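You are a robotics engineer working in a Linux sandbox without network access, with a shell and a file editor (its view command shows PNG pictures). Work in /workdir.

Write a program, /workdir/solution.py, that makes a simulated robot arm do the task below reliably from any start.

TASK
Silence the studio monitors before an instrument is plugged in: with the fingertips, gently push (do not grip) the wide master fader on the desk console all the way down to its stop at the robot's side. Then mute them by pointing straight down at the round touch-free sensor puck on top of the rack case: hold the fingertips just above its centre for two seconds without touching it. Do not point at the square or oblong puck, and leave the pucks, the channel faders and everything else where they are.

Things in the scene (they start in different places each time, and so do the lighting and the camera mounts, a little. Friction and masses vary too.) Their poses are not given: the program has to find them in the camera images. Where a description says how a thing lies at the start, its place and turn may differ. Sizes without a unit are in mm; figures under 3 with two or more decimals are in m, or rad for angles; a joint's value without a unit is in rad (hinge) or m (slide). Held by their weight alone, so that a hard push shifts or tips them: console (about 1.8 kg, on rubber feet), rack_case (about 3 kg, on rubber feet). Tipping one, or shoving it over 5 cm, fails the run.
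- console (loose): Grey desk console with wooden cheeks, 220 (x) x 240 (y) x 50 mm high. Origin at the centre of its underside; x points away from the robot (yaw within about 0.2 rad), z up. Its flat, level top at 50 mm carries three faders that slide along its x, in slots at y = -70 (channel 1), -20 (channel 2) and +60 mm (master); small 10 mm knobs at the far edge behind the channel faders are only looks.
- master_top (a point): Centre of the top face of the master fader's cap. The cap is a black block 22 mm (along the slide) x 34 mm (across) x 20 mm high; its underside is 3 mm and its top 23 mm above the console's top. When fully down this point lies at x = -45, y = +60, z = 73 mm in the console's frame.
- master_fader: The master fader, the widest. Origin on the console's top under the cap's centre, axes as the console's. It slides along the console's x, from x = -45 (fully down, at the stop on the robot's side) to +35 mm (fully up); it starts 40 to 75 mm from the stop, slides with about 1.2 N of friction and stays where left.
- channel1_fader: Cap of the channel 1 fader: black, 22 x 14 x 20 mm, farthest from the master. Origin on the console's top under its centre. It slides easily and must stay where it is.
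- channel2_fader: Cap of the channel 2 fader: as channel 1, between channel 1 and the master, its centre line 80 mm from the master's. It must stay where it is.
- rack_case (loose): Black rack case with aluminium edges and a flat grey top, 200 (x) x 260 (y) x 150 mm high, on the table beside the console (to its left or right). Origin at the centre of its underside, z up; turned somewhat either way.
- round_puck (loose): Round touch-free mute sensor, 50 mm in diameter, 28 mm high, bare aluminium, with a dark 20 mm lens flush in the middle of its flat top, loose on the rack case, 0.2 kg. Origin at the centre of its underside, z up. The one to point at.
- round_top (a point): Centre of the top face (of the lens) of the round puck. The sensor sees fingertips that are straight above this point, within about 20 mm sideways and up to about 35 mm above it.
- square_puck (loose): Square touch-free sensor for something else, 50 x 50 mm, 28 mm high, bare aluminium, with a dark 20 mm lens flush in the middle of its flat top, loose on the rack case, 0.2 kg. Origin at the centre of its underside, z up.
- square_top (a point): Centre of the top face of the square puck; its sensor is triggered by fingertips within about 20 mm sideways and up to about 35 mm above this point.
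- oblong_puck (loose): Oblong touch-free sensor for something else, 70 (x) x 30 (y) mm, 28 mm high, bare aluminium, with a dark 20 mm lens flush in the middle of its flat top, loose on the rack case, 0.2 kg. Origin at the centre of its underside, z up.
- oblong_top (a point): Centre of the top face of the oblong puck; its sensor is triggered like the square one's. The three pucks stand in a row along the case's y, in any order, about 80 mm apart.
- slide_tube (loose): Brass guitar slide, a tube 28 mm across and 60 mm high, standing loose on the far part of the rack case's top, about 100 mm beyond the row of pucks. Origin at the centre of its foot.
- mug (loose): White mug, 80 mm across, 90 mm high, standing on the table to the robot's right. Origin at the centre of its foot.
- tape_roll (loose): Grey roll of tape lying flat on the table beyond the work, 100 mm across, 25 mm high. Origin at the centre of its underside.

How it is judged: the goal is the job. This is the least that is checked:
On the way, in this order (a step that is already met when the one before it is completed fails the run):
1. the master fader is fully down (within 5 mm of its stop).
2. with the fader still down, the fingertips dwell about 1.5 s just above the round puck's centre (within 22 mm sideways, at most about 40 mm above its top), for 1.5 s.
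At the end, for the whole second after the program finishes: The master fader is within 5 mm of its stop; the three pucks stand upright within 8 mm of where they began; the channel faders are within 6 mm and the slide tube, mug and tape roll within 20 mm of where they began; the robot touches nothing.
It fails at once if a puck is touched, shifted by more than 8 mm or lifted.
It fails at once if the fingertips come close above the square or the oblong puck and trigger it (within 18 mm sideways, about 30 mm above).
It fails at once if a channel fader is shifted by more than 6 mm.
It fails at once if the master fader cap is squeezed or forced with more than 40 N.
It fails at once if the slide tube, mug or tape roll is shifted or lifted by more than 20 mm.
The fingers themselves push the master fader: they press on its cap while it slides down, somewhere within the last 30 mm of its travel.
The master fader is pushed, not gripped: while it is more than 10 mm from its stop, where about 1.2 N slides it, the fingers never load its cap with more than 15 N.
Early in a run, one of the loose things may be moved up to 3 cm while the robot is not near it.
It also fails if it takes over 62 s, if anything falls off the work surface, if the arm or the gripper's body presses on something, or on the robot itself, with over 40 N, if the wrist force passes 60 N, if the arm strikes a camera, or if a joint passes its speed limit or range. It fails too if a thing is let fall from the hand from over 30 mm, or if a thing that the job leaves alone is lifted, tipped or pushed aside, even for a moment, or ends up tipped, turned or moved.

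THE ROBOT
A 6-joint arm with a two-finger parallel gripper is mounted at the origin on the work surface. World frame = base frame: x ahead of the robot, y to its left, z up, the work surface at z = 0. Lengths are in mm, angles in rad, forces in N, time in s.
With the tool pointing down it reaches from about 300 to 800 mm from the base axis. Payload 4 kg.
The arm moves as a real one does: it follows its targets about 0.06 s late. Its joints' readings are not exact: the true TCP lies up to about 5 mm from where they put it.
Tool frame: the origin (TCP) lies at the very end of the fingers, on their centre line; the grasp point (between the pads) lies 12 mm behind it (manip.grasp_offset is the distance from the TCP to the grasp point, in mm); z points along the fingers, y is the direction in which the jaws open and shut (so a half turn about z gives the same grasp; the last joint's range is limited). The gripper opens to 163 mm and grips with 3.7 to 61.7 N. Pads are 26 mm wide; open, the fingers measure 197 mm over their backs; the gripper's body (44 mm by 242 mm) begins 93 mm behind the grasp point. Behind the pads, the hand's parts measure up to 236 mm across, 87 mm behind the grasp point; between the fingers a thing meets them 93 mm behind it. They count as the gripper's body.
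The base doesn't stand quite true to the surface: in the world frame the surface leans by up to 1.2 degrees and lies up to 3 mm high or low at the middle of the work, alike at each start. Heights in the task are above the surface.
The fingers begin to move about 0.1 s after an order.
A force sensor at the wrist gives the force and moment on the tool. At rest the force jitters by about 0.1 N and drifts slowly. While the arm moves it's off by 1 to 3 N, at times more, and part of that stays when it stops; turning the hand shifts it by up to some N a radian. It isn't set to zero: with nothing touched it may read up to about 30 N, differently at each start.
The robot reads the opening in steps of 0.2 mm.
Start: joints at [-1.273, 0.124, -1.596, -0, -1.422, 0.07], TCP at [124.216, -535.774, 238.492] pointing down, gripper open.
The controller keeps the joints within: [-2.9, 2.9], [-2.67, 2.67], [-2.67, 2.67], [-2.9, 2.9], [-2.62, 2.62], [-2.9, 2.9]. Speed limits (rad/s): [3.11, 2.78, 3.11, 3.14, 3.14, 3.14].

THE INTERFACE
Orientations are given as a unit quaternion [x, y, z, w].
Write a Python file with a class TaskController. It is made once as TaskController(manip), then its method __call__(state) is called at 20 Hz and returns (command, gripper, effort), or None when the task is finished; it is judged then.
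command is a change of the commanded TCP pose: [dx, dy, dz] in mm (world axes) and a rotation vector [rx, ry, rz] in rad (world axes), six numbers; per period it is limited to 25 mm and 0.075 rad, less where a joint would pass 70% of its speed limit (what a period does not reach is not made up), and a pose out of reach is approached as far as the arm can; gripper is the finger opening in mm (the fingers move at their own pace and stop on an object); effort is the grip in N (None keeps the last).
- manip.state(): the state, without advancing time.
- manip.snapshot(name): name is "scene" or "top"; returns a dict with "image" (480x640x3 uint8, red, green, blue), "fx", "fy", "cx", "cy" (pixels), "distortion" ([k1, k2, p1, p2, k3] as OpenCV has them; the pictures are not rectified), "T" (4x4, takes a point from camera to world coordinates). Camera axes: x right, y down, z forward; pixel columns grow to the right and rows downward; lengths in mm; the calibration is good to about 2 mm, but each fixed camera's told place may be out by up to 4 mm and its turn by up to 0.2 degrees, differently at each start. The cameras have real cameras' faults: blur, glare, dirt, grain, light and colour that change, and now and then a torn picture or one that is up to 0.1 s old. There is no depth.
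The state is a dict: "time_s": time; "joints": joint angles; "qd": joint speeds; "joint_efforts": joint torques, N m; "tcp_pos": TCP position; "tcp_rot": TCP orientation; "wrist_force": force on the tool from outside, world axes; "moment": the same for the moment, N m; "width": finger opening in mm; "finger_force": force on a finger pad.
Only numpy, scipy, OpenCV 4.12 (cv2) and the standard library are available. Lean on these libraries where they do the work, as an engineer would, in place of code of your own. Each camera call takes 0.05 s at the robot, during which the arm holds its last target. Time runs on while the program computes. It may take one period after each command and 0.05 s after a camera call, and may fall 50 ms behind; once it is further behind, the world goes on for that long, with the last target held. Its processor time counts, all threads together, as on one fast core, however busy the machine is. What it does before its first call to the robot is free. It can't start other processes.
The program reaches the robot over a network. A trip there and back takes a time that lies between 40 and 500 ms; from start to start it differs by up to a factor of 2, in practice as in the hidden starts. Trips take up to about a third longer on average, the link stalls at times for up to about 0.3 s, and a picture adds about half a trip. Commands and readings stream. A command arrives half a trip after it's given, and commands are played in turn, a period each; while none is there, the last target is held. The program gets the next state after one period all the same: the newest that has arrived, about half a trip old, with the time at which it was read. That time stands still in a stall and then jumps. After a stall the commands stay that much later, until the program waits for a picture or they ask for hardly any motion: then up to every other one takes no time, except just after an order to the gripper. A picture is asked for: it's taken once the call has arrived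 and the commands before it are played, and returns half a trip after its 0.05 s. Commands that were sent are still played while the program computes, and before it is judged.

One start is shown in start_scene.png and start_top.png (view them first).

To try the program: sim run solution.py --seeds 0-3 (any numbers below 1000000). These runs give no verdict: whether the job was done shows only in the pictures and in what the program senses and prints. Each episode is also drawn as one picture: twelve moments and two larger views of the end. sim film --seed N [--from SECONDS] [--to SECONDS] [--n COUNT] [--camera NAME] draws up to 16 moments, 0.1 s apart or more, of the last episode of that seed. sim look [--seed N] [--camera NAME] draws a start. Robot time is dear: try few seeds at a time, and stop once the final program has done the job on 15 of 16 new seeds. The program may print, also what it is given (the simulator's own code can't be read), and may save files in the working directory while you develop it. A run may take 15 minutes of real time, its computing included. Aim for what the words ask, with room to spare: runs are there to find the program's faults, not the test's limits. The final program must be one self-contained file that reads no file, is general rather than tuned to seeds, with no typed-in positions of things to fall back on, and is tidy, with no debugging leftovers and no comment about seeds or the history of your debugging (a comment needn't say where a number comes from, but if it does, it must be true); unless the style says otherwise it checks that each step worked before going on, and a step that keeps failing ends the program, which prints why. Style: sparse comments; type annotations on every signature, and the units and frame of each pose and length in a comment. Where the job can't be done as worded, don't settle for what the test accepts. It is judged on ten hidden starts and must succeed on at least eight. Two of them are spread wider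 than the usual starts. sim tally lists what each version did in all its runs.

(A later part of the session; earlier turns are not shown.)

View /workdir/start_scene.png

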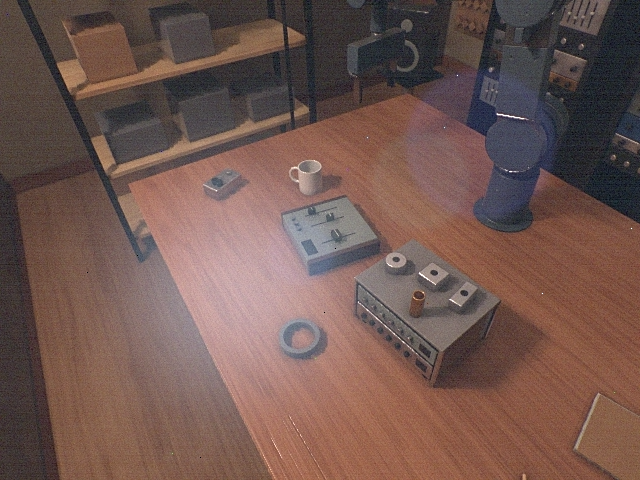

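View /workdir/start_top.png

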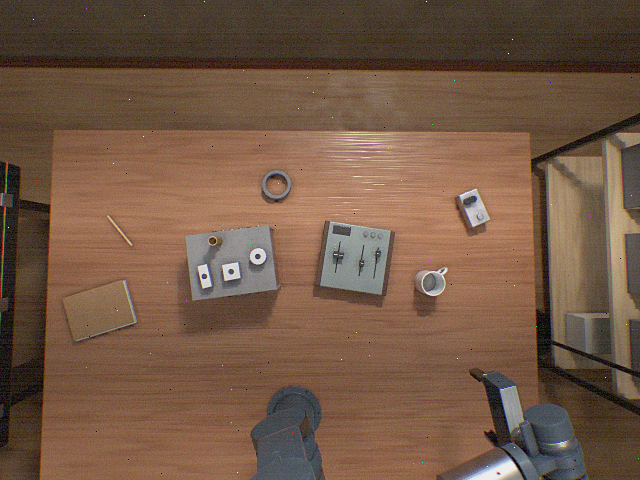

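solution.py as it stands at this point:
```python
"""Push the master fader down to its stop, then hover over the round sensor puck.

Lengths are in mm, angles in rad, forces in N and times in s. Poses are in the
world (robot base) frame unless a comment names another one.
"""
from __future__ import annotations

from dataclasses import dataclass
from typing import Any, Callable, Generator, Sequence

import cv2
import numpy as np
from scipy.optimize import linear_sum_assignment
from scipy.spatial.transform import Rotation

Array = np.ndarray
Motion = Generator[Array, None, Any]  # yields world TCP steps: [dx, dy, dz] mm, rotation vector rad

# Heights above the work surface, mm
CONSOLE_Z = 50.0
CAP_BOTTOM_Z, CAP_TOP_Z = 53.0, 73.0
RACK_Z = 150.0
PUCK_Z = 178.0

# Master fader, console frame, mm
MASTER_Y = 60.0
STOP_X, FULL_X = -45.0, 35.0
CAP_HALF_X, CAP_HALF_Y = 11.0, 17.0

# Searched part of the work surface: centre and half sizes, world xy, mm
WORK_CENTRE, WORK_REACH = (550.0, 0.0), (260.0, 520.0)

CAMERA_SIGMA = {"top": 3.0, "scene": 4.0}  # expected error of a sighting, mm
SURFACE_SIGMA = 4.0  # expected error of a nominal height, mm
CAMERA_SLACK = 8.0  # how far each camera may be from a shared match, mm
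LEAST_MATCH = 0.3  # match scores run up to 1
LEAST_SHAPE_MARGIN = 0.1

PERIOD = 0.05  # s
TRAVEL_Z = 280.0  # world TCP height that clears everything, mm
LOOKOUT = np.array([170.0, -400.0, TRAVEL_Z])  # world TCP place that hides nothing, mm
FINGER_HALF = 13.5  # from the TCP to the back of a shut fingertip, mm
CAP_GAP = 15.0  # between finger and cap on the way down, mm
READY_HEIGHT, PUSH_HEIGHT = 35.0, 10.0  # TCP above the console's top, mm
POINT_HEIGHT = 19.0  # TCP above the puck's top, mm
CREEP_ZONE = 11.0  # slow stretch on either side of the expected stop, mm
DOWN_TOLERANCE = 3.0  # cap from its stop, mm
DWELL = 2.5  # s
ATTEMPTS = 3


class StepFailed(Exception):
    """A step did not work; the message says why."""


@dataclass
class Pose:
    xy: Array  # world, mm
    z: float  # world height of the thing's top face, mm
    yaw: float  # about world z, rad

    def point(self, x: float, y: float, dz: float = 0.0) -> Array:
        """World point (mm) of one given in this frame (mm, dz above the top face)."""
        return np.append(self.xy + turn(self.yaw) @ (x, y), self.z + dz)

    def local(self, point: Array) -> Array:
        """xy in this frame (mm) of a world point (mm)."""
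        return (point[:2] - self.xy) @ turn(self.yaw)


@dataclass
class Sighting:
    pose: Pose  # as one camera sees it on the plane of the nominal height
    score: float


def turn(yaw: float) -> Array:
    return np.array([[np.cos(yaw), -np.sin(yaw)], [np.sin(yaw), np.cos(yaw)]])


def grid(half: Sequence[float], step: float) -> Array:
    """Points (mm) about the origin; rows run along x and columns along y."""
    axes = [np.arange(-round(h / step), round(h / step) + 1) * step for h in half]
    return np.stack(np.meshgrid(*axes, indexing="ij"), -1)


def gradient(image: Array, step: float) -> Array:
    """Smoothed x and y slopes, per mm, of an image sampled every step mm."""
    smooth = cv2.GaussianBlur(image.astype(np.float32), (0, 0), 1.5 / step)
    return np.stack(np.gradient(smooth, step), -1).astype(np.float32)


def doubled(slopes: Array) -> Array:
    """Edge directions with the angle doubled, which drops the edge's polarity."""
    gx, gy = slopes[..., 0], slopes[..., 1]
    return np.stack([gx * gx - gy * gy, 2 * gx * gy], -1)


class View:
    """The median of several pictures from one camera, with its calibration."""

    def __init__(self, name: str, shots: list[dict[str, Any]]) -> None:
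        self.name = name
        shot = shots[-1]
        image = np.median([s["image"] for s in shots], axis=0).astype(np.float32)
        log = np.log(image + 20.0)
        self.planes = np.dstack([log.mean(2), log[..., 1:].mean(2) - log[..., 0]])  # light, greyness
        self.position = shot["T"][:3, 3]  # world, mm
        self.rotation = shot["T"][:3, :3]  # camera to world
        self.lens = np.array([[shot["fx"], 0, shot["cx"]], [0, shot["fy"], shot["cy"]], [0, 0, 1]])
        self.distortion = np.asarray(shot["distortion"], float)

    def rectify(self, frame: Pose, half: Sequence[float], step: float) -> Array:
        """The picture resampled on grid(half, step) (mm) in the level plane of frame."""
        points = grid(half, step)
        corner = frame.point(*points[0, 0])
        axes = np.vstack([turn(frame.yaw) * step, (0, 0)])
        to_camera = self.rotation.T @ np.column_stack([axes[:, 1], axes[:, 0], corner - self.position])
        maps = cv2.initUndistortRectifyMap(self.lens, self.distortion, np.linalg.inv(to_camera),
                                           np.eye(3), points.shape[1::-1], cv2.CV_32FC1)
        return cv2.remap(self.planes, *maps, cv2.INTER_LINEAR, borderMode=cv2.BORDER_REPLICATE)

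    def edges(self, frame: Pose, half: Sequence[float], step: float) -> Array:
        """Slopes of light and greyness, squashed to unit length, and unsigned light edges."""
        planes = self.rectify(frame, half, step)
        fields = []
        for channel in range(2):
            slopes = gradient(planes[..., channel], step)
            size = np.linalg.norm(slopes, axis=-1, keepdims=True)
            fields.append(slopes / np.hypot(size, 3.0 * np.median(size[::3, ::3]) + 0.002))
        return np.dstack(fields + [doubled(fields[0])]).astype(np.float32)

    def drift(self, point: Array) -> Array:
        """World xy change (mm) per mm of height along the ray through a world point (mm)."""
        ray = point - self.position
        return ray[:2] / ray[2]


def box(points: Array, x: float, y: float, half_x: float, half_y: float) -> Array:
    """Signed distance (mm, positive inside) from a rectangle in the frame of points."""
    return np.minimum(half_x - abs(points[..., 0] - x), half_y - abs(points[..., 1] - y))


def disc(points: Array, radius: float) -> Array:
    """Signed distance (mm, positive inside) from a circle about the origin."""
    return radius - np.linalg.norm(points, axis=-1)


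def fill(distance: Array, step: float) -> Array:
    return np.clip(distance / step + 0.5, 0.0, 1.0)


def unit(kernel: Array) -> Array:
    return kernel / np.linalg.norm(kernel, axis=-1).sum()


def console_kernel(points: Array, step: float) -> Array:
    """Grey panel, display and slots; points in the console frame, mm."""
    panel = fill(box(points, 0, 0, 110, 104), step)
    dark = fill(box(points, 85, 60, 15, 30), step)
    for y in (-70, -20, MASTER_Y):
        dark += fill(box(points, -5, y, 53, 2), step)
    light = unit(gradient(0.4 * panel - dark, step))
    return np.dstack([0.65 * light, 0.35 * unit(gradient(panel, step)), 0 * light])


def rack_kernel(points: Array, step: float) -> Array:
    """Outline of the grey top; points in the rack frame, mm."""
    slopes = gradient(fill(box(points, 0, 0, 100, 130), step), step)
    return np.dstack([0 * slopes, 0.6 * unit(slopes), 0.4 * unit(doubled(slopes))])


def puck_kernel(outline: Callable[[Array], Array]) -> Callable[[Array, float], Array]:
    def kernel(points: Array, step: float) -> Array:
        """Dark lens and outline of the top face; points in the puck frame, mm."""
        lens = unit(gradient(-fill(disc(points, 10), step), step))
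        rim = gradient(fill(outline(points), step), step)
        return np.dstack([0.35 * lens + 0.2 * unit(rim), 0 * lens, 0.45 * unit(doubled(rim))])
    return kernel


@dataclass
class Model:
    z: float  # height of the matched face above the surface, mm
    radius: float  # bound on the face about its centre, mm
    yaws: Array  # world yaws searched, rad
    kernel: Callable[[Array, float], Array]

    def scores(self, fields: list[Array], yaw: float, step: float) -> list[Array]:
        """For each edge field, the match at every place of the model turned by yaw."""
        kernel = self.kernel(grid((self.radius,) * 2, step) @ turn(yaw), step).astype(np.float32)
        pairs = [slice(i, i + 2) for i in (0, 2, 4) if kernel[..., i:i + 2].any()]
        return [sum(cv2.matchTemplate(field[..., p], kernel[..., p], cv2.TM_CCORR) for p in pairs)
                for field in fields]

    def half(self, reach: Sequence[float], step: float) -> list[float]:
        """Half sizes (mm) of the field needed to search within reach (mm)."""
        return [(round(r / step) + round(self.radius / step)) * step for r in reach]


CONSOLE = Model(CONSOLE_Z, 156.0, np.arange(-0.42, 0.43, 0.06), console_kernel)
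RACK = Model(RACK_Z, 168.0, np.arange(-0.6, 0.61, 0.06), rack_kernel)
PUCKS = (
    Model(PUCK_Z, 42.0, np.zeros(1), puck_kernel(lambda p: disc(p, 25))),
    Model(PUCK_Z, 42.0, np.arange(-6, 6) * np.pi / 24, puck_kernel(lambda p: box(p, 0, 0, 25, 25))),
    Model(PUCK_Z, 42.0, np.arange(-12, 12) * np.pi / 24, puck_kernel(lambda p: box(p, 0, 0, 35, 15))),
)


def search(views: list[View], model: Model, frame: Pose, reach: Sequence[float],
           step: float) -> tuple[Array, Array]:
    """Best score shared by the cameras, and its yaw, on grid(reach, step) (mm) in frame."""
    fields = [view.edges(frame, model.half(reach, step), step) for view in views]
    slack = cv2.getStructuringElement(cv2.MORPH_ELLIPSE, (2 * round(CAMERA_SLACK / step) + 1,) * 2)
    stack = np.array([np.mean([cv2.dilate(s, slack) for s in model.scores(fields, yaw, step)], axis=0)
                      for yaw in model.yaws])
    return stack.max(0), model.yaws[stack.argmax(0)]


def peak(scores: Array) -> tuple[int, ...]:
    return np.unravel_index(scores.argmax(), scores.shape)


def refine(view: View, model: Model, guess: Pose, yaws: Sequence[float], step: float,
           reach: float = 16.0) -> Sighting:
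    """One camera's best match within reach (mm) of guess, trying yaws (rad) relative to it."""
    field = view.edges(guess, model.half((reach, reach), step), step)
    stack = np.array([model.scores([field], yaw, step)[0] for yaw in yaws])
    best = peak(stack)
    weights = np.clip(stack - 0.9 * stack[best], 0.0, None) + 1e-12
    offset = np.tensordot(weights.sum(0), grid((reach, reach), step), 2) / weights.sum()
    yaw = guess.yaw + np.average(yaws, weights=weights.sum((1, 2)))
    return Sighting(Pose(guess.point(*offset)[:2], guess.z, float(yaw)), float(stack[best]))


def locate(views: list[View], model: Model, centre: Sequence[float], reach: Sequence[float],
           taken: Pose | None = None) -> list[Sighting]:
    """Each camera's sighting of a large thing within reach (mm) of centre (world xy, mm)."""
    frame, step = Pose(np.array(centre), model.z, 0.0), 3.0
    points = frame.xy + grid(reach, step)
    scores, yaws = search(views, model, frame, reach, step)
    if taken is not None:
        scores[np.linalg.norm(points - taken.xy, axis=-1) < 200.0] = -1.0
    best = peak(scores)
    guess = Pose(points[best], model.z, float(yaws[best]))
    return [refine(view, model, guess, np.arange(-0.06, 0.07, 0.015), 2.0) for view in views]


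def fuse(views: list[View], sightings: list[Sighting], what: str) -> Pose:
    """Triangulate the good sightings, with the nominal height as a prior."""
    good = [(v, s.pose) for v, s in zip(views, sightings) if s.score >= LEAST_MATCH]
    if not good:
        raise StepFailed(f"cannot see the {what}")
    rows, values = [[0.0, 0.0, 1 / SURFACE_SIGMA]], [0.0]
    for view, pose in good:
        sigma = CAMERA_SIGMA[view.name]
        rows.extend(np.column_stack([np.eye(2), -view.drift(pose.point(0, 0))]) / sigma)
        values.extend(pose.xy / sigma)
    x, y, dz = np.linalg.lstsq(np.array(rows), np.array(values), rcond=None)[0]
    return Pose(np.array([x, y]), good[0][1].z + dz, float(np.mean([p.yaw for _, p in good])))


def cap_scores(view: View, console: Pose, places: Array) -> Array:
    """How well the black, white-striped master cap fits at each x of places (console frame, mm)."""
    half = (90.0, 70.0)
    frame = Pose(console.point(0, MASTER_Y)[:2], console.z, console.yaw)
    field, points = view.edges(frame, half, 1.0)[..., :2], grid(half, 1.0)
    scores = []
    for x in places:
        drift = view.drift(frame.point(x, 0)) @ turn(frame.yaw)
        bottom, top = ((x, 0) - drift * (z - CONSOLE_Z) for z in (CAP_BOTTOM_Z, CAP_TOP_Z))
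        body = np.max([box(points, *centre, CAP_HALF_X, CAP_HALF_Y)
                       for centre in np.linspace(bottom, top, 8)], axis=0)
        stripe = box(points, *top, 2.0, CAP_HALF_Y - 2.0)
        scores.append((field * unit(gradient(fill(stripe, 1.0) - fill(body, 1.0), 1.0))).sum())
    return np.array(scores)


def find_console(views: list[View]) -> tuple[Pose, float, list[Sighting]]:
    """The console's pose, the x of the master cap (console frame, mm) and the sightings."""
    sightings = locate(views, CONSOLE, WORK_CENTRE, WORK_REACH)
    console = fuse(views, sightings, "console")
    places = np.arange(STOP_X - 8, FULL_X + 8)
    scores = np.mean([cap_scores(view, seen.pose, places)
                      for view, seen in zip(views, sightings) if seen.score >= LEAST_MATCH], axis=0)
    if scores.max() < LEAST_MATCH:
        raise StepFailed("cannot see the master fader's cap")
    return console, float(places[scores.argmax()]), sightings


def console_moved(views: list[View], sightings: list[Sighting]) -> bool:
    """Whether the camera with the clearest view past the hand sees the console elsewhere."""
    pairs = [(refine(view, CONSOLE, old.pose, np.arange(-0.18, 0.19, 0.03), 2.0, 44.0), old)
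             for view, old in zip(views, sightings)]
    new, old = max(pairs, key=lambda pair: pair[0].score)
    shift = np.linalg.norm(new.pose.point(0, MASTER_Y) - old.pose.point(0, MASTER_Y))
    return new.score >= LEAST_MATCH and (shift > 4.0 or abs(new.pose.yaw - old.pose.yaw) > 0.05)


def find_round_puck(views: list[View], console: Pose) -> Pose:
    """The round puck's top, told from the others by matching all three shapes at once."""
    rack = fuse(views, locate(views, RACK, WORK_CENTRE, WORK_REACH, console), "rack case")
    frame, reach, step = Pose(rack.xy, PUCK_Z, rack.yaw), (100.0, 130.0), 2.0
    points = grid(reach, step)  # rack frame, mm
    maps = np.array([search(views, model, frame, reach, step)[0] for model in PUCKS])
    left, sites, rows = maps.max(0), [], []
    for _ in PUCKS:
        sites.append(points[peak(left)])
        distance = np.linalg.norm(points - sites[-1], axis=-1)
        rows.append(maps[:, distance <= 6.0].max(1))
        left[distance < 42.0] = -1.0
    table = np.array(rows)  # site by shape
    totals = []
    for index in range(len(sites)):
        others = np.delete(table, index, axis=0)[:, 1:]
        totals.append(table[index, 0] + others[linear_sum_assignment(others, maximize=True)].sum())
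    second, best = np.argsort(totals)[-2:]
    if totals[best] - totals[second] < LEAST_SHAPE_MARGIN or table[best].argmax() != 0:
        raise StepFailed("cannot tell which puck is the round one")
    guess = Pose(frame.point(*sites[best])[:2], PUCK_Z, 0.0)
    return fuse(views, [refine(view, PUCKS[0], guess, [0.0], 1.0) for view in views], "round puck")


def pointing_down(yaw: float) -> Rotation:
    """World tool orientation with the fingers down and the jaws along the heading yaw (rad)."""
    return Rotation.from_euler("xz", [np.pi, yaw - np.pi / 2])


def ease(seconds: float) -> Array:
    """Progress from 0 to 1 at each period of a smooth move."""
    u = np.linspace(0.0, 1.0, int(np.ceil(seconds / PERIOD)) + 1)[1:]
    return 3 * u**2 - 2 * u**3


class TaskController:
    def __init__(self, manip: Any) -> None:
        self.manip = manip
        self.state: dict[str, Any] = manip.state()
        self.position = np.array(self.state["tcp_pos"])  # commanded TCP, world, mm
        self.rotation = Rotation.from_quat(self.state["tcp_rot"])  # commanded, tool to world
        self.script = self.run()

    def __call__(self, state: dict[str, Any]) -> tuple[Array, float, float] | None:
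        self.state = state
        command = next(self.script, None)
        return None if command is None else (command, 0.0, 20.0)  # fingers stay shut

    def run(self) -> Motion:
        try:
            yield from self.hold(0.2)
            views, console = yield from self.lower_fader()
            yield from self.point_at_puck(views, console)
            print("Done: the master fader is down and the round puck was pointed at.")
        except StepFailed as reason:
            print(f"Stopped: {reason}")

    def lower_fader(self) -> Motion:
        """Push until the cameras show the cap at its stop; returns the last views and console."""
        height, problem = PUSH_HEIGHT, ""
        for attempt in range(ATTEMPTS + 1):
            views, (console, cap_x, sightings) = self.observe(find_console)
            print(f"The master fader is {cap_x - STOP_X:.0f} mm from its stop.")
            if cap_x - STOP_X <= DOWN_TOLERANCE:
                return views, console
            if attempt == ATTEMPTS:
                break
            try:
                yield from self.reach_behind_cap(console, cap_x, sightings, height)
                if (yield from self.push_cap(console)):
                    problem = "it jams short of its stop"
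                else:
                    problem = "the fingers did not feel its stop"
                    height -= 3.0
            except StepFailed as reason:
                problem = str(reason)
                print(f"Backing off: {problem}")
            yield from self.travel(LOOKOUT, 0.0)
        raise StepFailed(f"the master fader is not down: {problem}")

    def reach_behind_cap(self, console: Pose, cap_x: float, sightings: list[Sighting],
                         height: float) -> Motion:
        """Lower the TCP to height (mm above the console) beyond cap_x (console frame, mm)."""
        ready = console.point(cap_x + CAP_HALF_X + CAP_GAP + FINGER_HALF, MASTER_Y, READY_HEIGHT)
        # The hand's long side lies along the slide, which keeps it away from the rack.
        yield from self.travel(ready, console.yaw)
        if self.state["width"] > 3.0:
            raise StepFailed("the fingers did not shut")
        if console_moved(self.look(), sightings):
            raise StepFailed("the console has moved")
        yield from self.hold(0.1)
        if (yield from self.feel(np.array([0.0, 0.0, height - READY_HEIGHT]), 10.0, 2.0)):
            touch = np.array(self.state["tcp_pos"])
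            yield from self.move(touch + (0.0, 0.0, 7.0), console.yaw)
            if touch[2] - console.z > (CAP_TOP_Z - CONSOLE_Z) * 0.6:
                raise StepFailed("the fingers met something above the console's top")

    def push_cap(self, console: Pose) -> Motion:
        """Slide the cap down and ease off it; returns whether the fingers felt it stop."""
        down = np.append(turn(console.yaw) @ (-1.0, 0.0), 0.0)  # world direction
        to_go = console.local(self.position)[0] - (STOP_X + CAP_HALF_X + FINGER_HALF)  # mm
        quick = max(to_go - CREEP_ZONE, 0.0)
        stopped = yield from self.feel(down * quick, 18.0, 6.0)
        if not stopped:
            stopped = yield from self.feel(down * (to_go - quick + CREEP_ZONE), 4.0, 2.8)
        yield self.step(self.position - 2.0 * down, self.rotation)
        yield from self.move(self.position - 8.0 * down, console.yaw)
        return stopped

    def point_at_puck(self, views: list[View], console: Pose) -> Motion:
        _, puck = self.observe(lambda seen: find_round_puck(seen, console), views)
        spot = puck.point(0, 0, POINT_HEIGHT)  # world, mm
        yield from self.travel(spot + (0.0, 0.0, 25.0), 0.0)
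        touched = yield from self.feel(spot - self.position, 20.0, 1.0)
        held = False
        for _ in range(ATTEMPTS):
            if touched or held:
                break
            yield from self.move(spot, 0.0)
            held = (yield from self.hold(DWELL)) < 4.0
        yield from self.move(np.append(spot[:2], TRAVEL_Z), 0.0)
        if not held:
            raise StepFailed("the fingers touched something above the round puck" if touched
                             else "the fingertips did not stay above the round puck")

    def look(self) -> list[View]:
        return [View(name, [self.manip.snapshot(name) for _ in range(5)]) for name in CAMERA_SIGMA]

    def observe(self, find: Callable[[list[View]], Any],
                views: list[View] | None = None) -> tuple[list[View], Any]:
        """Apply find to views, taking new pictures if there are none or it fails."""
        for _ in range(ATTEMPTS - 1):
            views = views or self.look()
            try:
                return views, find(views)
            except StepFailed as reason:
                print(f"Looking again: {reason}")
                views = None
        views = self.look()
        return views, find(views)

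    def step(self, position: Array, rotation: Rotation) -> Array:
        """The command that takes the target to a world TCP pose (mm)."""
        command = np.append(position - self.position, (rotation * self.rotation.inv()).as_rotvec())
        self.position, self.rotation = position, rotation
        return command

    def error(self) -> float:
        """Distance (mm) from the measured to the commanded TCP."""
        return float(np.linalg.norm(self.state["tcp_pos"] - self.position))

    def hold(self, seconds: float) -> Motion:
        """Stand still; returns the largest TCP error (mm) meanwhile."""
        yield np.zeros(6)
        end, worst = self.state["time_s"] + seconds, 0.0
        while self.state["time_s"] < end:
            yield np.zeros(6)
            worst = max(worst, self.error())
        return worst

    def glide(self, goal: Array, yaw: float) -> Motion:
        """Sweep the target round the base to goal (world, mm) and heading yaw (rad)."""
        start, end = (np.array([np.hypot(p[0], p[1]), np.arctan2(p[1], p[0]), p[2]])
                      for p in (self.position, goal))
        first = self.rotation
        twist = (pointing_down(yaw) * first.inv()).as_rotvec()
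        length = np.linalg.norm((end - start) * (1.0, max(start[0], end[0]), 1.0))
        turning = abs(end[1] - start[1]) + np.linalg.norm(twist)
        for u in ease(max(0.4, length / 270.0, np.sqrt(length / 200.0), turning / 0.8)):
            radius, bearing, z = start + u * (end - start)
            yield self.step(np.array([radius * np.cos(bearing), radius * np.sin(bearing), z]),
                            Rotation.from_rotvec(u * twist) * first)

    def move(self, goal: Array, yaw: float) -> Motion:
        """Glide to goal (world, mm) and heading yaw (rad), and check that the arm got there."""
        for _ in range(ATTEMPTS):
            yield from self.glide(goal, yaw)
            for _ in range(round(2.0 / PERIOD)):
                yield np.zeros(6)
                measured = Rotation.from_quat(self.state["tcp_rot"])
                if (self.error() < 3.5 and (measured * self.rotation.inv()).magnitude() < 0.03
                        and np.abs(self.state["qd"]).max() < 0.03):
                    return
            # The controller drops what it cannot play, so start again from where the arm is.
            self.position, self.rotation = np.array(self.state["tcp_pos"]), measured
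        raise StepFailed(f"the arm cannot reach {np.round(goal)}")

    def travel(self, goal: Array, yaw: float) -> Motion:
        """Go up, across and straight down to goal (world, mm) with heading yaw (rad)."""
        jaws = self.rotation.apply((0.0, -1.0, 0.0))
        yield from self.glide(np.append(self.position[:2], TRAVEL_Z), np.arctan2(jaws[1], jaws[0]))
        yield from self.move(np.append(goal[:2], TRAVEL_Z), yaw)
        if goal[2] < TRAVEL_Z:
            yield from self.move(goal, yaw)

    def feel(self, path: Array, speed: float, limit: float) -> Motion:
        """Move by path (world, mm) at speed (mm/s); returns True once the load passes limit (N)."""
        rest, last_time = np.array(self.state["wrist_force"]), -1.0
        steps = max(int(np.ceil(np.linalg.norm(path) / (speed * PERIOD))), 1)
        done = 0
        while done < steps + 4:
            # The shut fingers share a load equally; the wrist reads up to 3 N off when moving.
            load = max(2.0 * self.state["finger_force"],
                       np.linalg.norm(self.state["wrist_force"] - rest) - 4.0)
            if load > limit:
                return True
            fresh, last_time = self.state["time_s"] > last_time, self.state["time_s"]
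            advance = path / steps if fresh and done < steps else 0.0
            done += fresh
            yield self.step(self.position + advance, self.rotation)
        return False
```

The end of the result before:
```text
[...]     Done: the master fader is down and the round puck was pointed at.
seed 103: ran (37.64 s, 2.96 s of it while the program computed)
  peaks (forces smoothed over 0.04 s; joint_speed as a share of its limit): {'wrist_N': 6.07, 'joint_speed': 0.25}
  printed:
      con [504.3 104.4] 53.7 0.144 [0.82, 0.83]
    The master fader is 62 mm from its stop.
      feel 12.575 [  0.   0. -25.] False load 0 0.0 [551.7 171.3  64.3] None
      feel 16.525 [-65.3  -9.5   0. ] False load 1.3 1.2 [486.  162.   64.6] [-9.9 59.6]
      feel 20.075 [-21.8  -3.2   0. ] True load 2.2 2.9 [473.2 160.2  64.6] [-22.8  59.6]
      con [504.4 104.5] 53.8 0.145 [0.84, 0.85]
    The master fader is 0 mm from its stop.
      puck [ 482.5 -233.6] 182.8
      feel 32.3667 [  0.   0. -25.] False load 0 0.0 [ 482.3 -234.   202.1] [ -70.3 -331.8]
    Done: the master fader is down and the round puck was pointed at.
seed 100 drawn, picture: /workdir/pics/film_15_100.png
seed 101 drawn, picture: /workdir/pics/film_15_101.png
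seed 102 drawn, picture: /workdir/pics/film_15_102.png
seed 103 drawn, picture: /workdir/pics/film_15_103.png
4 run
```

```bash
cd /workdir; sed -i 's/FINGER_HALF = 13.5/FINGER_HALF = 12.5/; s/length \/ 270.0/length \/ 310.0/; s/turning \/ 0.8/turning \/ 1.0/' solution.py
sim film --seed 103 --from 18 --to 36 --n 6
for f in "r[0].xy=r[0].xy+(20,-20); [setattr(s.pose,'xy',s.pose.xy+(20,-20)) for s in r[2]]" "r[0].z-=13"; do cat solution.py wrap.py > dev.py; cat >> dev.py <<E
_f2=find_console; _n=[0]
def find_console(v):
    r=_f2(v); _n[0]+=1
    if _n[0]==1: $f
    return r
E
sim run dev.py --seeds 101; done
```

```text
picture: /workdir/pics/part_0_103.png
seed 101: ran (50.18 s, 3.77 s of it while the program computed)
  peaks (forces smoothed over 0.04 s; joint_speed as a share of its limit): {'wrist_N': 5.94, 'joint_speed': 0.25}
  printed:
      con [539.7 167. ] 49.0 0.04 [0.86, 0.76]
    The master fader is 53 mm from its stop.
    Backing off: the console has moved
      con [539.7 167. ] 49.0 0.04 [0.86, 0.77]
    The master fader is 53 mm from its stop.
      feel 25.7333 [  0.   0. -25.] False load 0 0.0 [583.8 228.1  59.5] None
      feel 29.2833 [-57.   -2.3   0. ] False load 1.2 1.2 [527.2 226.   59.9] [-10.1  59.5]
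      feel 32.4833 [-22.   -0.9   0. ] True load 2.4 3.3 [515.  225.6  59.9] [-22.4  59.5]
      con [539.8 166.9] 49.0 0.04 [0.86, 0.78]
    The master fader is -1 mm from its stop.
      puck [ 540.5 -279.3] 178.4
      feel 44.8583 [  0.   0. -25.] False load 0 0.0 [ 540.4 -279.7  197.7] [ -17.  -446.3]
    Done: the master fader is down and the round puck was pointed at.
seed 101 drawn, picture: /workdir/pics/film_16_101.png
1 run
seed 101: ran (37.38 s, 3.02 s of it while the program computed)
  peaks (forces smoothed over 0.04 s; joint_speed as a share of its limit): {'wrist_N': 15.55, 'joint_speed': 0.26}
  printed:
      con [539.7 167. ] 49.0 0.04 [0.86, 0.76]
    The master fader is 53 mm from its stop.
      feel 12.3167 [  0.   0. -25.] True load 0.0 12.0 [584.  228.1  49.7] None
      feel 16.2667 [-57.2  -2.3   0. ] False load 1.2 0.8 [526.5 225.4  57.6] [-10.8  58.9]
      feel 19.4667 [-22.   -0.9   0. ] True load 2.6 3.7 [515.  225.   57.6] [-22.3  58.9]
      con [539.8 166.9] 49.0 0.04 [0.86, 0.78]
    The master fader is -1 mm from its stop.
      puck [ 540.5 -279.4] 178.5
      feel 32.0417 [  0.   0. -25.] False load 0 0.0 [ 540.3 -279.8  197.7] [ -17.2 -446.5]
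    Done: the master fader is down and the round puck was pointed at.
seed 101 drawn, picture: /workdir/pics/film_17_101.png
1 run
```

View /workdir/pics/part_0_103.png

```bash
cd /workdir; cat solution.py
```

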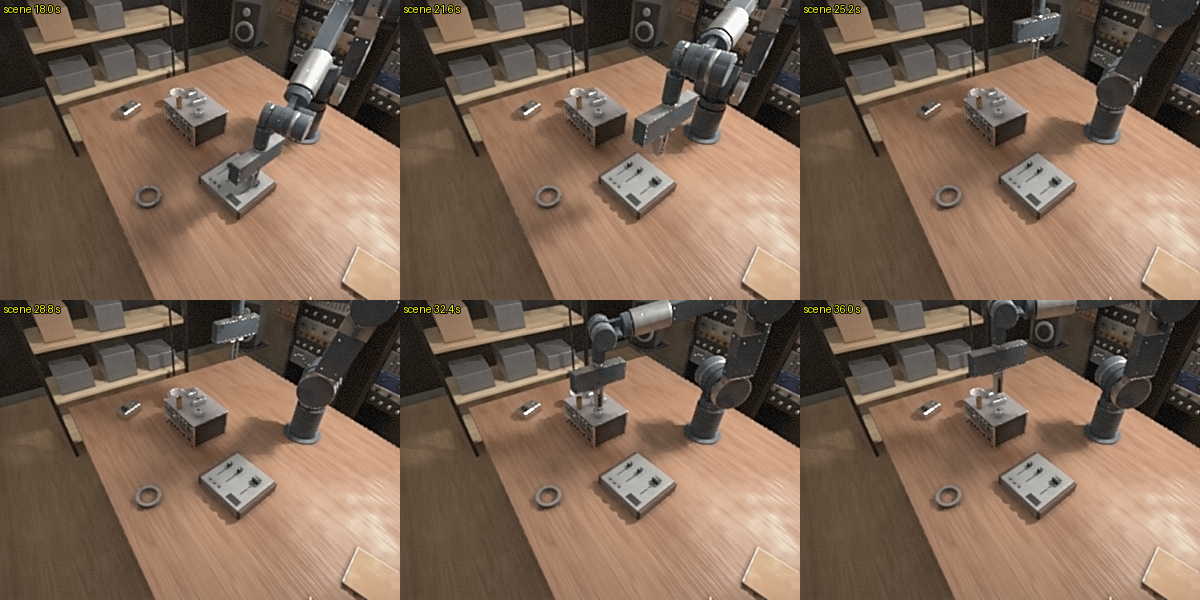

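```text
"""Push the master fader down to its stop, then hover over the round sensor puck.

Lengths are in mm, angles in rad, forces in N and times in s. Poses are in the
world (robot base) frame unless a comment names another one.
"""
from __future__ import annotations

from dataclasses import dataclass
from typing import Any, Callable, Generator, Sequence

import cv2
import numpy as np
from scipy.optimize import linear_sum_assignment
from scipy.spatial.transform import Rotation

Array = np.ndarray
Motion = Generator[Array, None, Any]  # yields world TCP steps: [dx, dy, dz] mm, rotation vector rad

# Heights above the work surface, mm
CONSOLE_Z = 50.0
CAP_BOTTOM_Z, CAP_TOP_Z = 53.0, 73.0
RACK_Z = 150.0
PUCK_Z = 178.0

# Master fader, console frame, mm
MASTER_Y = 60.0
STOP_X, FULL_X = -45.0, 35.0
CAP_HALF_X, CAP_HALF_Y = 11.0, 17.0

# Searched part of the work surface: centre and half sizes, world xy, mm
WORK_CENTRE, WORK_REACH = (550.0, 0.0), (260.0, 520.0)

CAMERA_SIGMA = {"top": 3.0, "scene": 4.0}  # expected error of a sighting, mm
SURFACE_SIGMA = 4.0  # expected error of a nominal height, mm
CAMERA_SLACK = 8.0  # how far each camera may be from a shared match, mm
LEAST_MATCH = 0.3  # match scores run up to 1
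LEAST_SHAPE_MARGIN = 0.1

PERIOD = 0.05  # s
TRAVEL_Z = 280.0  # world TCP height that clears everything, mm
LOOKOUT = np.array([170.0, -400.0, TRAVEL_Z])  # world TCP place that hides nothing, mm
FINGER_HALF = 12.5  # from the TCP to the back of a shut fingertip, mm
CAP_GAP = 15.0  # between finger and cap on the way down, mm
READY_HEIGHT, PUSH_HEIGHT = 35.0, 10.0  # TCP above the console's top, mm
POINT_HEIGHT = 19.0  # TCP above the puck's top, mm
CREEP_ZONE = 11.0  # slow stretch on either side of the expected stop, mm
DOWN_TOLERANCE = 3.0  # cap from its stop, mm
DWELL = 2.5  # s
ATTEMPTS = 3


class StepFailed(Exception):
    """A step did not work; the message says why."""


@dataclass
class Pose:
    xy: Array  # world, mm
    z: float  # world height of the thing's top face, mm
    yaw: float  # about world z, rad

    def point(self, x: float, y: float, dz: float = 0.0) -> Array:
        """World point (mm) of one given in this frame (mm, dz above the top face)."""
        return np.append(self.xy + turn(self.yaw) @ (x, y), self.z + dz)

    def local(self, point: Array) -> Array:
        """xy in this frame (mm) of a world point (mm)."""
        return (point[:2] - self.xy) @ turn(self.yaw)


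@dataclass
class Sighting:
    pose: Pose  # as one camera sees it on the plane of the nominal height
    score: float


def turn(yaw: float) -> Array:
    return np.array([[np.cos(yaw), -np.sin(yaw)], [np.sin(yaw), np.cos(yaw)]])


def grid(half: Sequence[float], step: float) -> Array:
    """Points (mm) about the origin; rows run along x and columns along y."""
    axes = [np.arange(-round(h / step), round(h / step) + 1) * step for h in half]
    return np.stack(np.meshgrid(*axes, indexing="ij"), -1)


def gradient(image: Array, step: float) -> Array:
    """Smoothed x and y slopes, per mm, of an image sampled every step mm."""
    smooth = cv2.GaussianBlur(image.astype(np.float32), (0, 0), 1.5 / step)
    return np.stack(np.gradient(smooth, step), -1).astype(np.float32)


def doubled(slopes: Array) -> Array:
    """Edge directions with the angle doubled, which drops the edge's polarity."""
    gx, gy = slopes[..., 0], slopes[..., 1]
    return np.stack([gx * gx - gy * gy, 2 * gx * gy], -1)


class View:
    """The median of several pictures from one camera, with its calibration."""

    def __init__(self, name: str, shots: list[dict[str, Any]]) -> None:
        self.name = name
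        shot = shots[-1]
        image = np.median([s["image"] for s in shots], axis=0).astype(np.float32)
        log = np.log(image + 20.0)
        self.planes = np.dstack([log.mean(2), log[..., 1:].mean(2) - log[..., 0]])  # light, greyness
        self.position = shot["T"][:3, 3]  # world, mm
        self.rotation = shot["T"][:3, :3]  # camera to world
        self.lens = np.array([[shot["fx"], 0, shot["cx"]], [0, shot["fy"], shot["cy"]], [0, 0, 1]])
        self.distortion = np.asarray(shot["distortion"], float)

    def rectify(self, frame: Pose, half: Sequence[float], step: float) -> Array:
        """The picture resampled on grid(half, step) (mm) in the level plane of frame."""
        points = grid(half, step)
        corner = frame.point(*points[0, 0])
        axes = np.vstack([turn(frame.yaw) * step, (0, 0)])
        to_camera = self.rotation.T @ np.column_stack([axes[:, 1], axes[:, 0], corner - self.position])
        maps = cv2.initUndistortRectifyMap(self.lens, self.distortion, np.linalg.inv(to_camera),
                                           np.eye(3), points.shape[1::-1], cv2.CV_32FC1)
        return cv2.remap(self.planes, *maps, cv2.INTER_LINEAR, borderMode=cv2.BORDER_REPLICATE)

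    def edges(self, frame: Pose, half: Sequence[float], step: float) -> Array:
        """Slopes of light and greyness, squashed to unit length, and unsigned light edges."""
        planes = self.rectify(frame, half, step)
        fields = []
        for channel in range(2):
            slopes = gradient(planes[..., channel], step)
            size = np.linalg.norm(slopes, axis=-1, keepdims=True)
            fields.append(slopes / np.hypot(size, 3.0 * np.median(size[::3, ::3]) + 0.002))
        return np.dstack(fields + [doubled(fields[0])]).astype(np.float32)

    def drift(self, point: Array) -> Array:
        """World xy change (mm) per mm of height along the ray through a world point (mm)."""
        ray = point - self.position
        return ray[:2] / ray[2]


def box(points: Array, x: float, y: float, half_x: float, half_y: float) -> Array:
    """Signed distance (mm, positive inside) from a rectangle in the frame of points."""
    return np.minimum(half_x - abs(points[..., 0] - x), half_y - abs(points[..., 1] - y))


def disc(points: Array, radius: float) -> Array:
    """Signed distance (mm, positive inside) from a circle about the origin."""
    return radius - np.linalg.norm(points, axis=-1)


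def fill(distance: Array, step: float) -> Array:
    return np.clip(distance / step + 0.5, 0.0, 1.0)


def unit(kernel: Array) -> Array:
    return kernel / np.linalg.norm(kernel, axis=-1).sum()


def console_kernel(points: Array, step: float) -> Array:
    """Grey panel, display and slots; points in the console frame, mm."""
    panel = fill(box(points, 0, 0, 110, 104), step)
    dark = fill(box(points, 85, 60, 15, 30), step)
    for y in (-70, -20, MASTER_Y):
        dark += fill(box(points, -5, y, 53, 2), step)
    light = unit(gradient(0.4 * panel - dark, step))
    return np.dstack([0.65 * light, 0.35 * unit(gradient(panel, step)), 0 * light])


def rack_kernel(points: Array, step: float) -> Array:
    """Outline of the grey top; points in the rack frame, mm."""
    slopes = gradient(fill(box(points, 0, 0, 100, 130), step), step)
    return np.dstack([0 * slopes, 0.6 * unit(slopes), 0.4 * unit(doubled(slopes))])


def puck_kernel(outline: Callable[[Array], Array]) -> Callable[[Array, float], Array]:
    def kernel(points: Array, step: float) -> Array:
        """Dark lens and outline of the top face; points in the puck frame, mm."""
        lens = unit(gradient(-fill(disc(points, 10), step), step))
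        rim = gradient(fill(outline(points), step), step)
        return np.dstack([0.35 * lens + 0.2 * unit(rim), 0 * lens, 0.45 * unit(doubled(rim))])
    return kernel


@dataclass
class Model:
    z: float  # height of the matched face above the surface, mm
    radius: float  # bound on the face about its centre, mm
    yaws: Array  # world yaws searched, rad
    kernel: Callable[[Array, float], Array]

    def scores(self, fields: list[Array], yaw: float, step: float) -> list[Array]:
        """For each edge field, the match at every place of the model turned by yaw."""
        kernel = self.kernel(grid((self.radius,) * 2, step) @ turn(yaw), step).astype(np.float32)
        pairs = [slice(i, i + 2) for i in (0, 2, 4) if kernel[..., i:i + 2].any()]
        return [sum(cv2.matchTemplate(field[..., p], kernel[..., p], cv2.TM_CCORR) for p in pairs)
                for field in fields]

    def half(self, reach: Sequence[float], step: float) -> list[float]:
        """Half sizes (mm) of the field needed to search within reach (mm)."""
        return [(round(r / step) + round(self.radius / step)) * step for r in reach]


CONSOLE = Model(CONSOLE_Z, 156.0, np.arange(-0.42, 0.43, 0.06), console_kernel)
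RACK = Model(RACK_Z, 168.0, np.arange(-0.6, 0.61, 0.06), rack_kernel)
PUCKS = (
    Model(PUCK_Z, 42.0, np.zeros(1), puck_kernel(lambda p: disc(p, 25))),
    Model(PUCK_Z, 42.0, np.arange(-6, 6) * np.pi / 24, puck_kernel(lambda p: box(p, 0, 0, 25, 25))),
    Model(PUCK_Z, 42.0, np.arange(-12, 12) * np.pi / 24, puck_kernel(lambda p: box(p, 0, 0, 35, 15))),
)


def search(views: list[View], model: Model, frame: Pose, reach: Sequence[float],
           step: float) -> tuple[Array, Array]:
    """Best score shared by the cameras, and its yaw, on grid(reach, step) (mm) in frame."""
    fields = [view.edges(frame, model.half(reach, step), step) for view in views]
    slack = cv2.getStructuringElement(cv2.MORPH_ELLIPSE, (2 * round(CAMERA_SLACK / step) + 1,) * 2)
    stack = np.array([np.mean([cv2.dilate(s, slack) for s in model.scores(fields, yaw, step)], axis=0)
                      for yaw in model.yaws])
    return stack.max(0), model.yaws[stack.argmax(0)]


def peak(scores: Array) -> tuple[int, ...]:
    return np.unravel_index(scores.argmax(), scores.shape)


def refine(view: View, model: Model, guess: Pose, yaws: Sequence[float], step: float,
           reach: float = 16.0) -> Sighting:
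    """One camera's best match within reach (mm) of guess, trying yaws (rad) relative to it."""
    field = view.edges(guess, model.half((reach, reach), step), step)
    stack = np.array([model.scores([field], yaw, step)[0] for yaw in yaws])
    best = peak(stack)
    weights = np.clip(stack - 0.9 * stack[best], 0.0, None) + 1e-12
    offset = np.tensordot(weights.sum(0), grid((reach, reach), step), 2) / weights.sum()
    yaw = guess.yaw + np.average(yaws, weights=weights.sum((1, 2)))
    return Sighting(Pose(guess.point(*offset)[:2], guess.z, float(yaw)), float(stack[best]))


def locate(views: list[View], model: Model, centre: Sequence[float], reach: Sequence[float],
           taken: Pose | None = None) -> list[Sighting]:
    """Each camera's sighting of a large thing within reach (mm) of centre (world xy, mm)."""
    frame, step = Pose(np.array(centre), model.z, 0.0), 3.0
    points = frame.xy + grid(reach, step)
    scores, yaws = search(views, model, frame, reach, step)
    if taken is not None:
        scores[np.linalg.norm(points - taken.xy, axis=-1) < 200.0] = -1.0
    best = peak(scores)
    guess = Pose(points[best], model.z, float(yaws[best]))
    return [refine(view, model, guess, np.arange(-0.06, 0.07, 0.015), 2.0) for view in views]


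def fuse(views: list[View], sightings: list[Sighting], what: str) -> Pose:
    """Triangulate the good sightings, with the nominal height as a prior."""
    good = [(v, s.pose) for v, s in zip(views, sightings) if s.score >= LEAST_MATCH]
    if not good:
        raise StepFailed(f"cannot see the {what}")
    rows, values = [[0.0, 0.0, 1 / SURFACE_SIGMA]], [0.0]
    for view, pose in good:
        sigma = CAMERA_SIGMA[view.name]
        rows.extend(np.column_stack([np.eye(2), -view.drift(pose.point(0, 0))]) / sigma)
        values.extend(pose.xy / sigma)
    x, y, dz = np.linalg.lstsq(np.array(rows), np.array(values), rcond=None)[0]
    return Pose(np.array([x, y]), good[0][1].z + dz, float(np.mean([p.yaw for _, p in good])))


def cap_scores(view: View, console: Pose, places: Array) -> Array:
    """How well the black, white-striped master cap fits at each x of places (console frame, mm)."""
    half = (90.0, 70.0)
    frame = Pose(console.point(0, MASTER_Y)[:2], console.z, console.yaw)
    field, points = view.edges(frame, half, 1.0)[..., :2], grid(half, 1.0)
    scores = []
    for x in places:
        drift = view.drift(frame.point(x, 0)) @ turn(frame.yaw)
        bottom, top = ((x, 0) - drift * (z - CONSOLE_Z) for z in (CAP_BOTTOM_Z, CAP_TOP_Z))
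        body = np.max([box(points, *centre, CAP_HALF_X, CAP_HALF_Y)
                       for centre in np.linspace(bottom, top, 8)], axis=0)
        stripe = box(points, *top, 2.0, CAP_HALF_Y - 2.0)
        scores.append((field * unit(gradient(fill(stripe, 1.0) - fill(body, 1.0), 1.0))).sum())
    return np.array(scores)


def find_console(views: list[View]) -> tuple[Pose, float, list[Sighting]]:
    """The console's pose, the x of the master cap (console frame, mm) and the sightings."""
    sightings = locate(views, CONSOLE, WORK_CENTRE, WORK_REACH)
    console = fuse(views, sightings, "console")
    places = np.arange(STOP_X - 8, FULL_X + 8)
    scores = np.mean([cap_scores(view, seen.pose, places)
                      for view, seen in zip(views, sightings) if seen.score >= LEAST_MATCH], axis=0)
    if scores.max() < LEAST_MATCH:
        raise StepFailed("cannot see the master fader's cap")
    return console, float(places[scores.argmax()]), sightings


def console_moved(views: list[View], sightings: list[Sighting]) -> bool:
    """Whether the camera with the clearest view past the hand sees the console elsewhere."""
    pairs = [(refine(view, CONSOLE, old.pose, np.arange(-0.18, 0.19, 0.03), 2.0, 44.0), old)
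             for view, old in zip(views, sightings)]
    new, old = max(pairs, key=lambda pair: pair[0].score)
    shift = np.linalg.norm(new.pose.point(0, MASTER_Y) - old.pose.point(0, MASTER_Y))
    return new.score >= LEAST_MATCH and (shift > 4.0 or abs(new.pose.yaw - old.pose.yaw) > 0.05)


def find_round_puck(views: list[View], console: Pose) -> Pose:
    """The round puck's top, told from the others by matching all three shapes at once."""
    rack = fuse(views, locate(views, RACK, WORK_CENTRE, WORK_REACH, console), "rack case")
    frame, reach, step = Pose(rack.xy, PUCK_Z, rack.yaw), (100.0, 130.0), 2.0
    points = grid(reach, step)  # rack frame, mm
    maps = np.array([search(views, model, frame, reach, step)[0] for model in PUCKS])
    left, sites, rows = maps.max(0), [], []
    for _ in PUCKS:
        sites.append(points[peak(left)])
        distance = np.linalg.norm(points - sites[-1], axis=-1)
        rows.append(maps[:, distance <= 6.0].max(1))
        left[distance < 42.0] = -1.0
    table = np.array(rows)  # site by shape
    totals = []
    for index in range(len(sites)):
        others = np.delete(table, index, axis=0)[:, 1:]
        totals.append(table[index, 0] + others[linear_sum_assignment(others, maximize=True)].sum())
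    second, best = np.argsort(totals)[-2:]
    if totals[best] - totals[second] < LEAST_SHAPE_MARGIN or table[best].argmax() != 0:
        raise StepFailed("cannot tell which puck is the round one")
    guess = Pose(frame.point(*sites[best])[:2], PUCK_Z, 0.0)
    return fuse(views, [refine(view, PUCKS[0], guess, [0.0], 1.0) for view in views], "round puck")


def pointing_down(yaw: float) -> Rotation:
    """World tool orientation with the fingers down and the jaws along the heading yaw (rad)."""
    return Rotation.from_euler("xz", [np.pi, yaw - np.pi / 2])


def ease(seconds: float) -> Array:
    """Progress from 0 to 1 at each period of a smooth move."""
    u = np.linspace(0.0, 1.0, int(np.ceil(seconds / PERIOD)) + 1)[1:]
    return 3 * u**2 - 2 * u**3


class TaskController:
    def __init__(self, manip: Any) -> None:
        self.manip = manip
        self.state: dict[str, Any] = manip.state()
        self.position = np.array(self.state["tcp_pos"])  # commanded TCP, world, mm
        self.rotation = Rotation.from_quat(self.state["tcp_rot"])  # commanded, tool to world
        self.script = self.run()

    def __call__(self, state: dict[str, Any]) -> tuple[Array, float, float] | None:
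        self.state = state
        command = next(self.script, None)
        return None if command is None else (command, 0.0, 20.0)  # fingers stay shut

    def run(self) -> Motion:
        try:
            yield from self.hold(0.2)
            views, console = yield from self.lower_fader()
            yield from self.point_at_puck(views, console)
            print("Done: the master fader is down and the round puck was pointed at.")
        except StepFailed as reason:
            print(f"Stopped: {reason}")

    def lower_fader(self) -> Motion:
        """Push until the cameras show the cap at its stop; returns the last views and console."""
        height, problem = PUSH_HEIGHT, ""
        for attempt in range(ATTEMPTS + 1):
            views, (console, cap_x, sightings) = self.observe(find_console)
            print(f"The master fader is {cap_x - STOP_X:.0f} mm from its stop.")
            if cap_x - STOP_X <= DOWN_TOLERANCE:
                return views, console
            if attempt == ATTEMPTS:
                break
            try:
                yield from self.reach_behind_cap(console, cap_x, sightings, height)
                if (yield from self.push_cap(console)):
                    problem = "it jams short of its stop"
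                else:
                    problem = "the fingers did not feel its stop"
                    height -= 3.0
            except StepFailed as reason:
                problem = str(reason)
                print(f"Backing off: {problem}")
            yield from self.travel(LOOKOUT, 0.0)
        raise StepFailed(f"the master fader is not down: {problem}")

    def reach_behind_cap(self, console: Pose, cap_x: float, sightings: list[Sighting],
                         height: float) -> Motion:
        """Lower the TCP to height (mm above the console) beyond cap_x (console frame, mm)."""
        ready = console.point(cap_x + CAP_HALF_X + CAP_GAP + FINGER_HALF, MASTER_Y, READY_HEIGHT)
        # The hand's long side lies along the slide, which keeps it away from the rack.
        yield from self.travel(ready, console.yaw)
        if self.state["width"] > 3.0:
            raise StepFailed("the fingers did not shut")
        if console_moved(self.look(), sightings):
            raise StepFailed("the console has moved")
        yield from self.hold(0.1)
        if (yield from self.feel(np.array([0.0, 0.0, height - READY_HEIGHT]), 10.0, 2.0)):
            touch = np.array(self.state["tcp_pos"])
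            yield from self.move(touch + (0.0, 0.0, 7.0), console.yaw)
            if touch[2] - console.z > (CAP_TOP_Z - CONSOLE_Z) * 0.6:
                raise StepFailed("the fingers met something above the console's top")

    def push_cap(self, console: Pose) -> Motion:
        """Slide the cap down and ease off it; returns whether the fingers felt it stop."""
        down = np.append(turn(console.yaw) @ (-1.0, 0.0), 0.0)  # world direction
        to_go = console.local(self.position)[0] - (STOP_X + CAP_HALF_X + FINGER_HALF)  # mm
        quick = max(to_go - CREEP_ZONE, 0.0)
        stopped = yield from self.feel(down * quick, 18.0, 6.0)
        if not stopped:
            stopped = yield from self.feel(down * (to_go - quick + CREEP_ZONE), 4.0, 2.8)
        yield self.step(self.position - 2.0 * down, self.rotation)
        yield from self.move(self.position - 8.0 * down, console.yaw)
        return stopped

    def point_at_puck(self, views: list[View], console: Pose) -> Motion:
        _, puck = self.observe(lambda seen: find_round_puck(seen, console), views)
        spot = puck.point(0, 0, POINT_HEIGHT)  # world, mm
        yield from self.travel(spot + (0.0, 0.0, 25.0), 0.0)
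        touched = yield from self.feel(spot - self.position, 20.0, 1.0)
        held = False
        for _ in range(ATTEMPTS):
            if touched or held:
                break
            yield from self.move(spot, 0.0)
            held = (yield from self.hold(DWELL)) < 4.0
        yield from self.move(np.append(spot[:2], TRAVEL_Z), 0.0)
        if not held:
            raise StepFailed("the fingers touched something above the round puck" if touched
                             else "the fingertips did not stay above the round puck")

    def look(self) -> list[View]:
        return [View(name, [self.manip.snapshot(name) for _ in range(5)]) for name in CAMERA_SIGMA]

    def observe(self, find: Callable[[list[View]], Any],
                views: list[View] | None = None) -> tuple[list[View], Any]:
        """Apply find to views, taking new pictures if there are none or it fails."""
        for _ in range(ATTEMPTS - 1):
            views = views or self.look()
            try:
                return views, find(views)
            except StepFailed as reason:
                print(f"Looking again: {reason}")
                views = None
        views = self.look()
        return views, find(views)

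    def step(self, position: Array, rotation: Rotation) -> Array:
        """The command that takes the target to a world TCP pose (mm)."""
        command = np.append(position - self.position, (rotation * self.rotation.inv()).as_rotvec())
        self.position, self.rotation = position, rotation
        return command

    def error(self) -> float:
        """Distance (mm) from the measured to the commanded TCP."""
        return float(np.linalg.norm(self.state["tcp_pos"] - self.position))

    def hold(self, seconds: float) -> Motion:
        """Stand still; returns the largest TCP error (mm) meanwhile."""
        yield np.zeros(6)
        end, worst = self.state["time_s"] + seconds, 0.0
        while self.state["time_s"] < end:
            yield np.zeros(6)
            worst = max(worst, self.error())
        return worst

    def glide(self, goal: Array, yaw: float) -> Motion:
        """Sweep the target round the base to goal (world, mm) and heading yaw (rad)."""
        start, end = (np.array([np.hypot(p[0], p[1]), np.arctan2(p[1], p[0]), p[2]])
                      for p in (self.position, goal))
        first = self.rotation
        twist = (pointing_down(yaw) * first.inv()).as_rotvec()
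        length = np.linalg.norm((end - start) * (1.0, max(start[0], end[0]), 1.0))
        turning = abs(end[1] - start[1]) + np.linalg.norm(twist)
        for u in ease(max(0.4, length / 310.0, np.sqrt(length / 200.0), turning / 1.0)):
            radius, bearing, z = start + u * (end - start)
            yield self.step(np.array([radius * np.cos(bearing), radius * np.sin(bearing), z]),
                            Rotation.from_rotvec(u * twist) * first)

    def move(self, goal: Array, yaw: float) -> Motion:
        """Glide to goal (world, mm) and heading yaw (rad), and check that the arm got there."""
        for _ in range(ATTEMPTS):
            yield from self.glide(goal, yaw)
            for _ in range(round(2.0 / PERIOD)):
                yield np.zeros(6)
                measured = Rotation.from_quat(self.state["tcp_rot"])
                if (self.error() < 3.5 and (measured * self.rotation.inv()).magnitude() < 0.03
                        and np.abs(self.state["qd"]).max() < 0.03):
                    return
            # The controller drops what it cannot play, so start again from where the arm is.
            self.position, self.rotation = np.array(self.state["tcp_pos"]), measured
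        raise StepFailed(f"the arm cannot reach {np.round(goal)}")

    def travel(self, goal: Array, yaw: float) -> Motion:
        """Go up, across and straight down to goal (world, mm) with heading yaw (rad)."""
        jaws = self.rotation.apply((0.0, -1.0, 0.0))
        yield from self.glide(np.append(self.position[:2], TRAVEL_Z), np.arctan2(jaws[1], jaws[0]))
        yield from self.move(np.append(goal[:2], TRAVEL_Z), yaw)
        if goal[2] < TRAVEL_Z:
            yield from self.move(goal, yaw)

    def feel(self, path: Array, speed: float, limit: float) -> Motion:
        """Move by path (world, mm) at speed (mm/s); returns True once the load passes limit (N)."""
        rest, last_time = np.array(self.state["wrist_force"]), -1.0
        steps = max(int(np.ceil(np.linalg.norm(path) / (speed * PERIOD))), 1)
        done = 0
        while done < steps + 4:
            # The shut fingers share a load equally; the wrist reads up to 3 N off when moving.
            load = max(2.0 * self.state["finger_force"],
                       np.linalg.norm(self.state["wrist_force"] - rest) - 4.0)
            if load > limit:
                return True
            fresh, last_time = self.state["time_s"] > last_time, self.state["time_s"]
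            advance = path / steps if fresh and done < steps else 0.0
            done += fresh
            yield self.step(self.position + advance, self.rotation)
        return False
```

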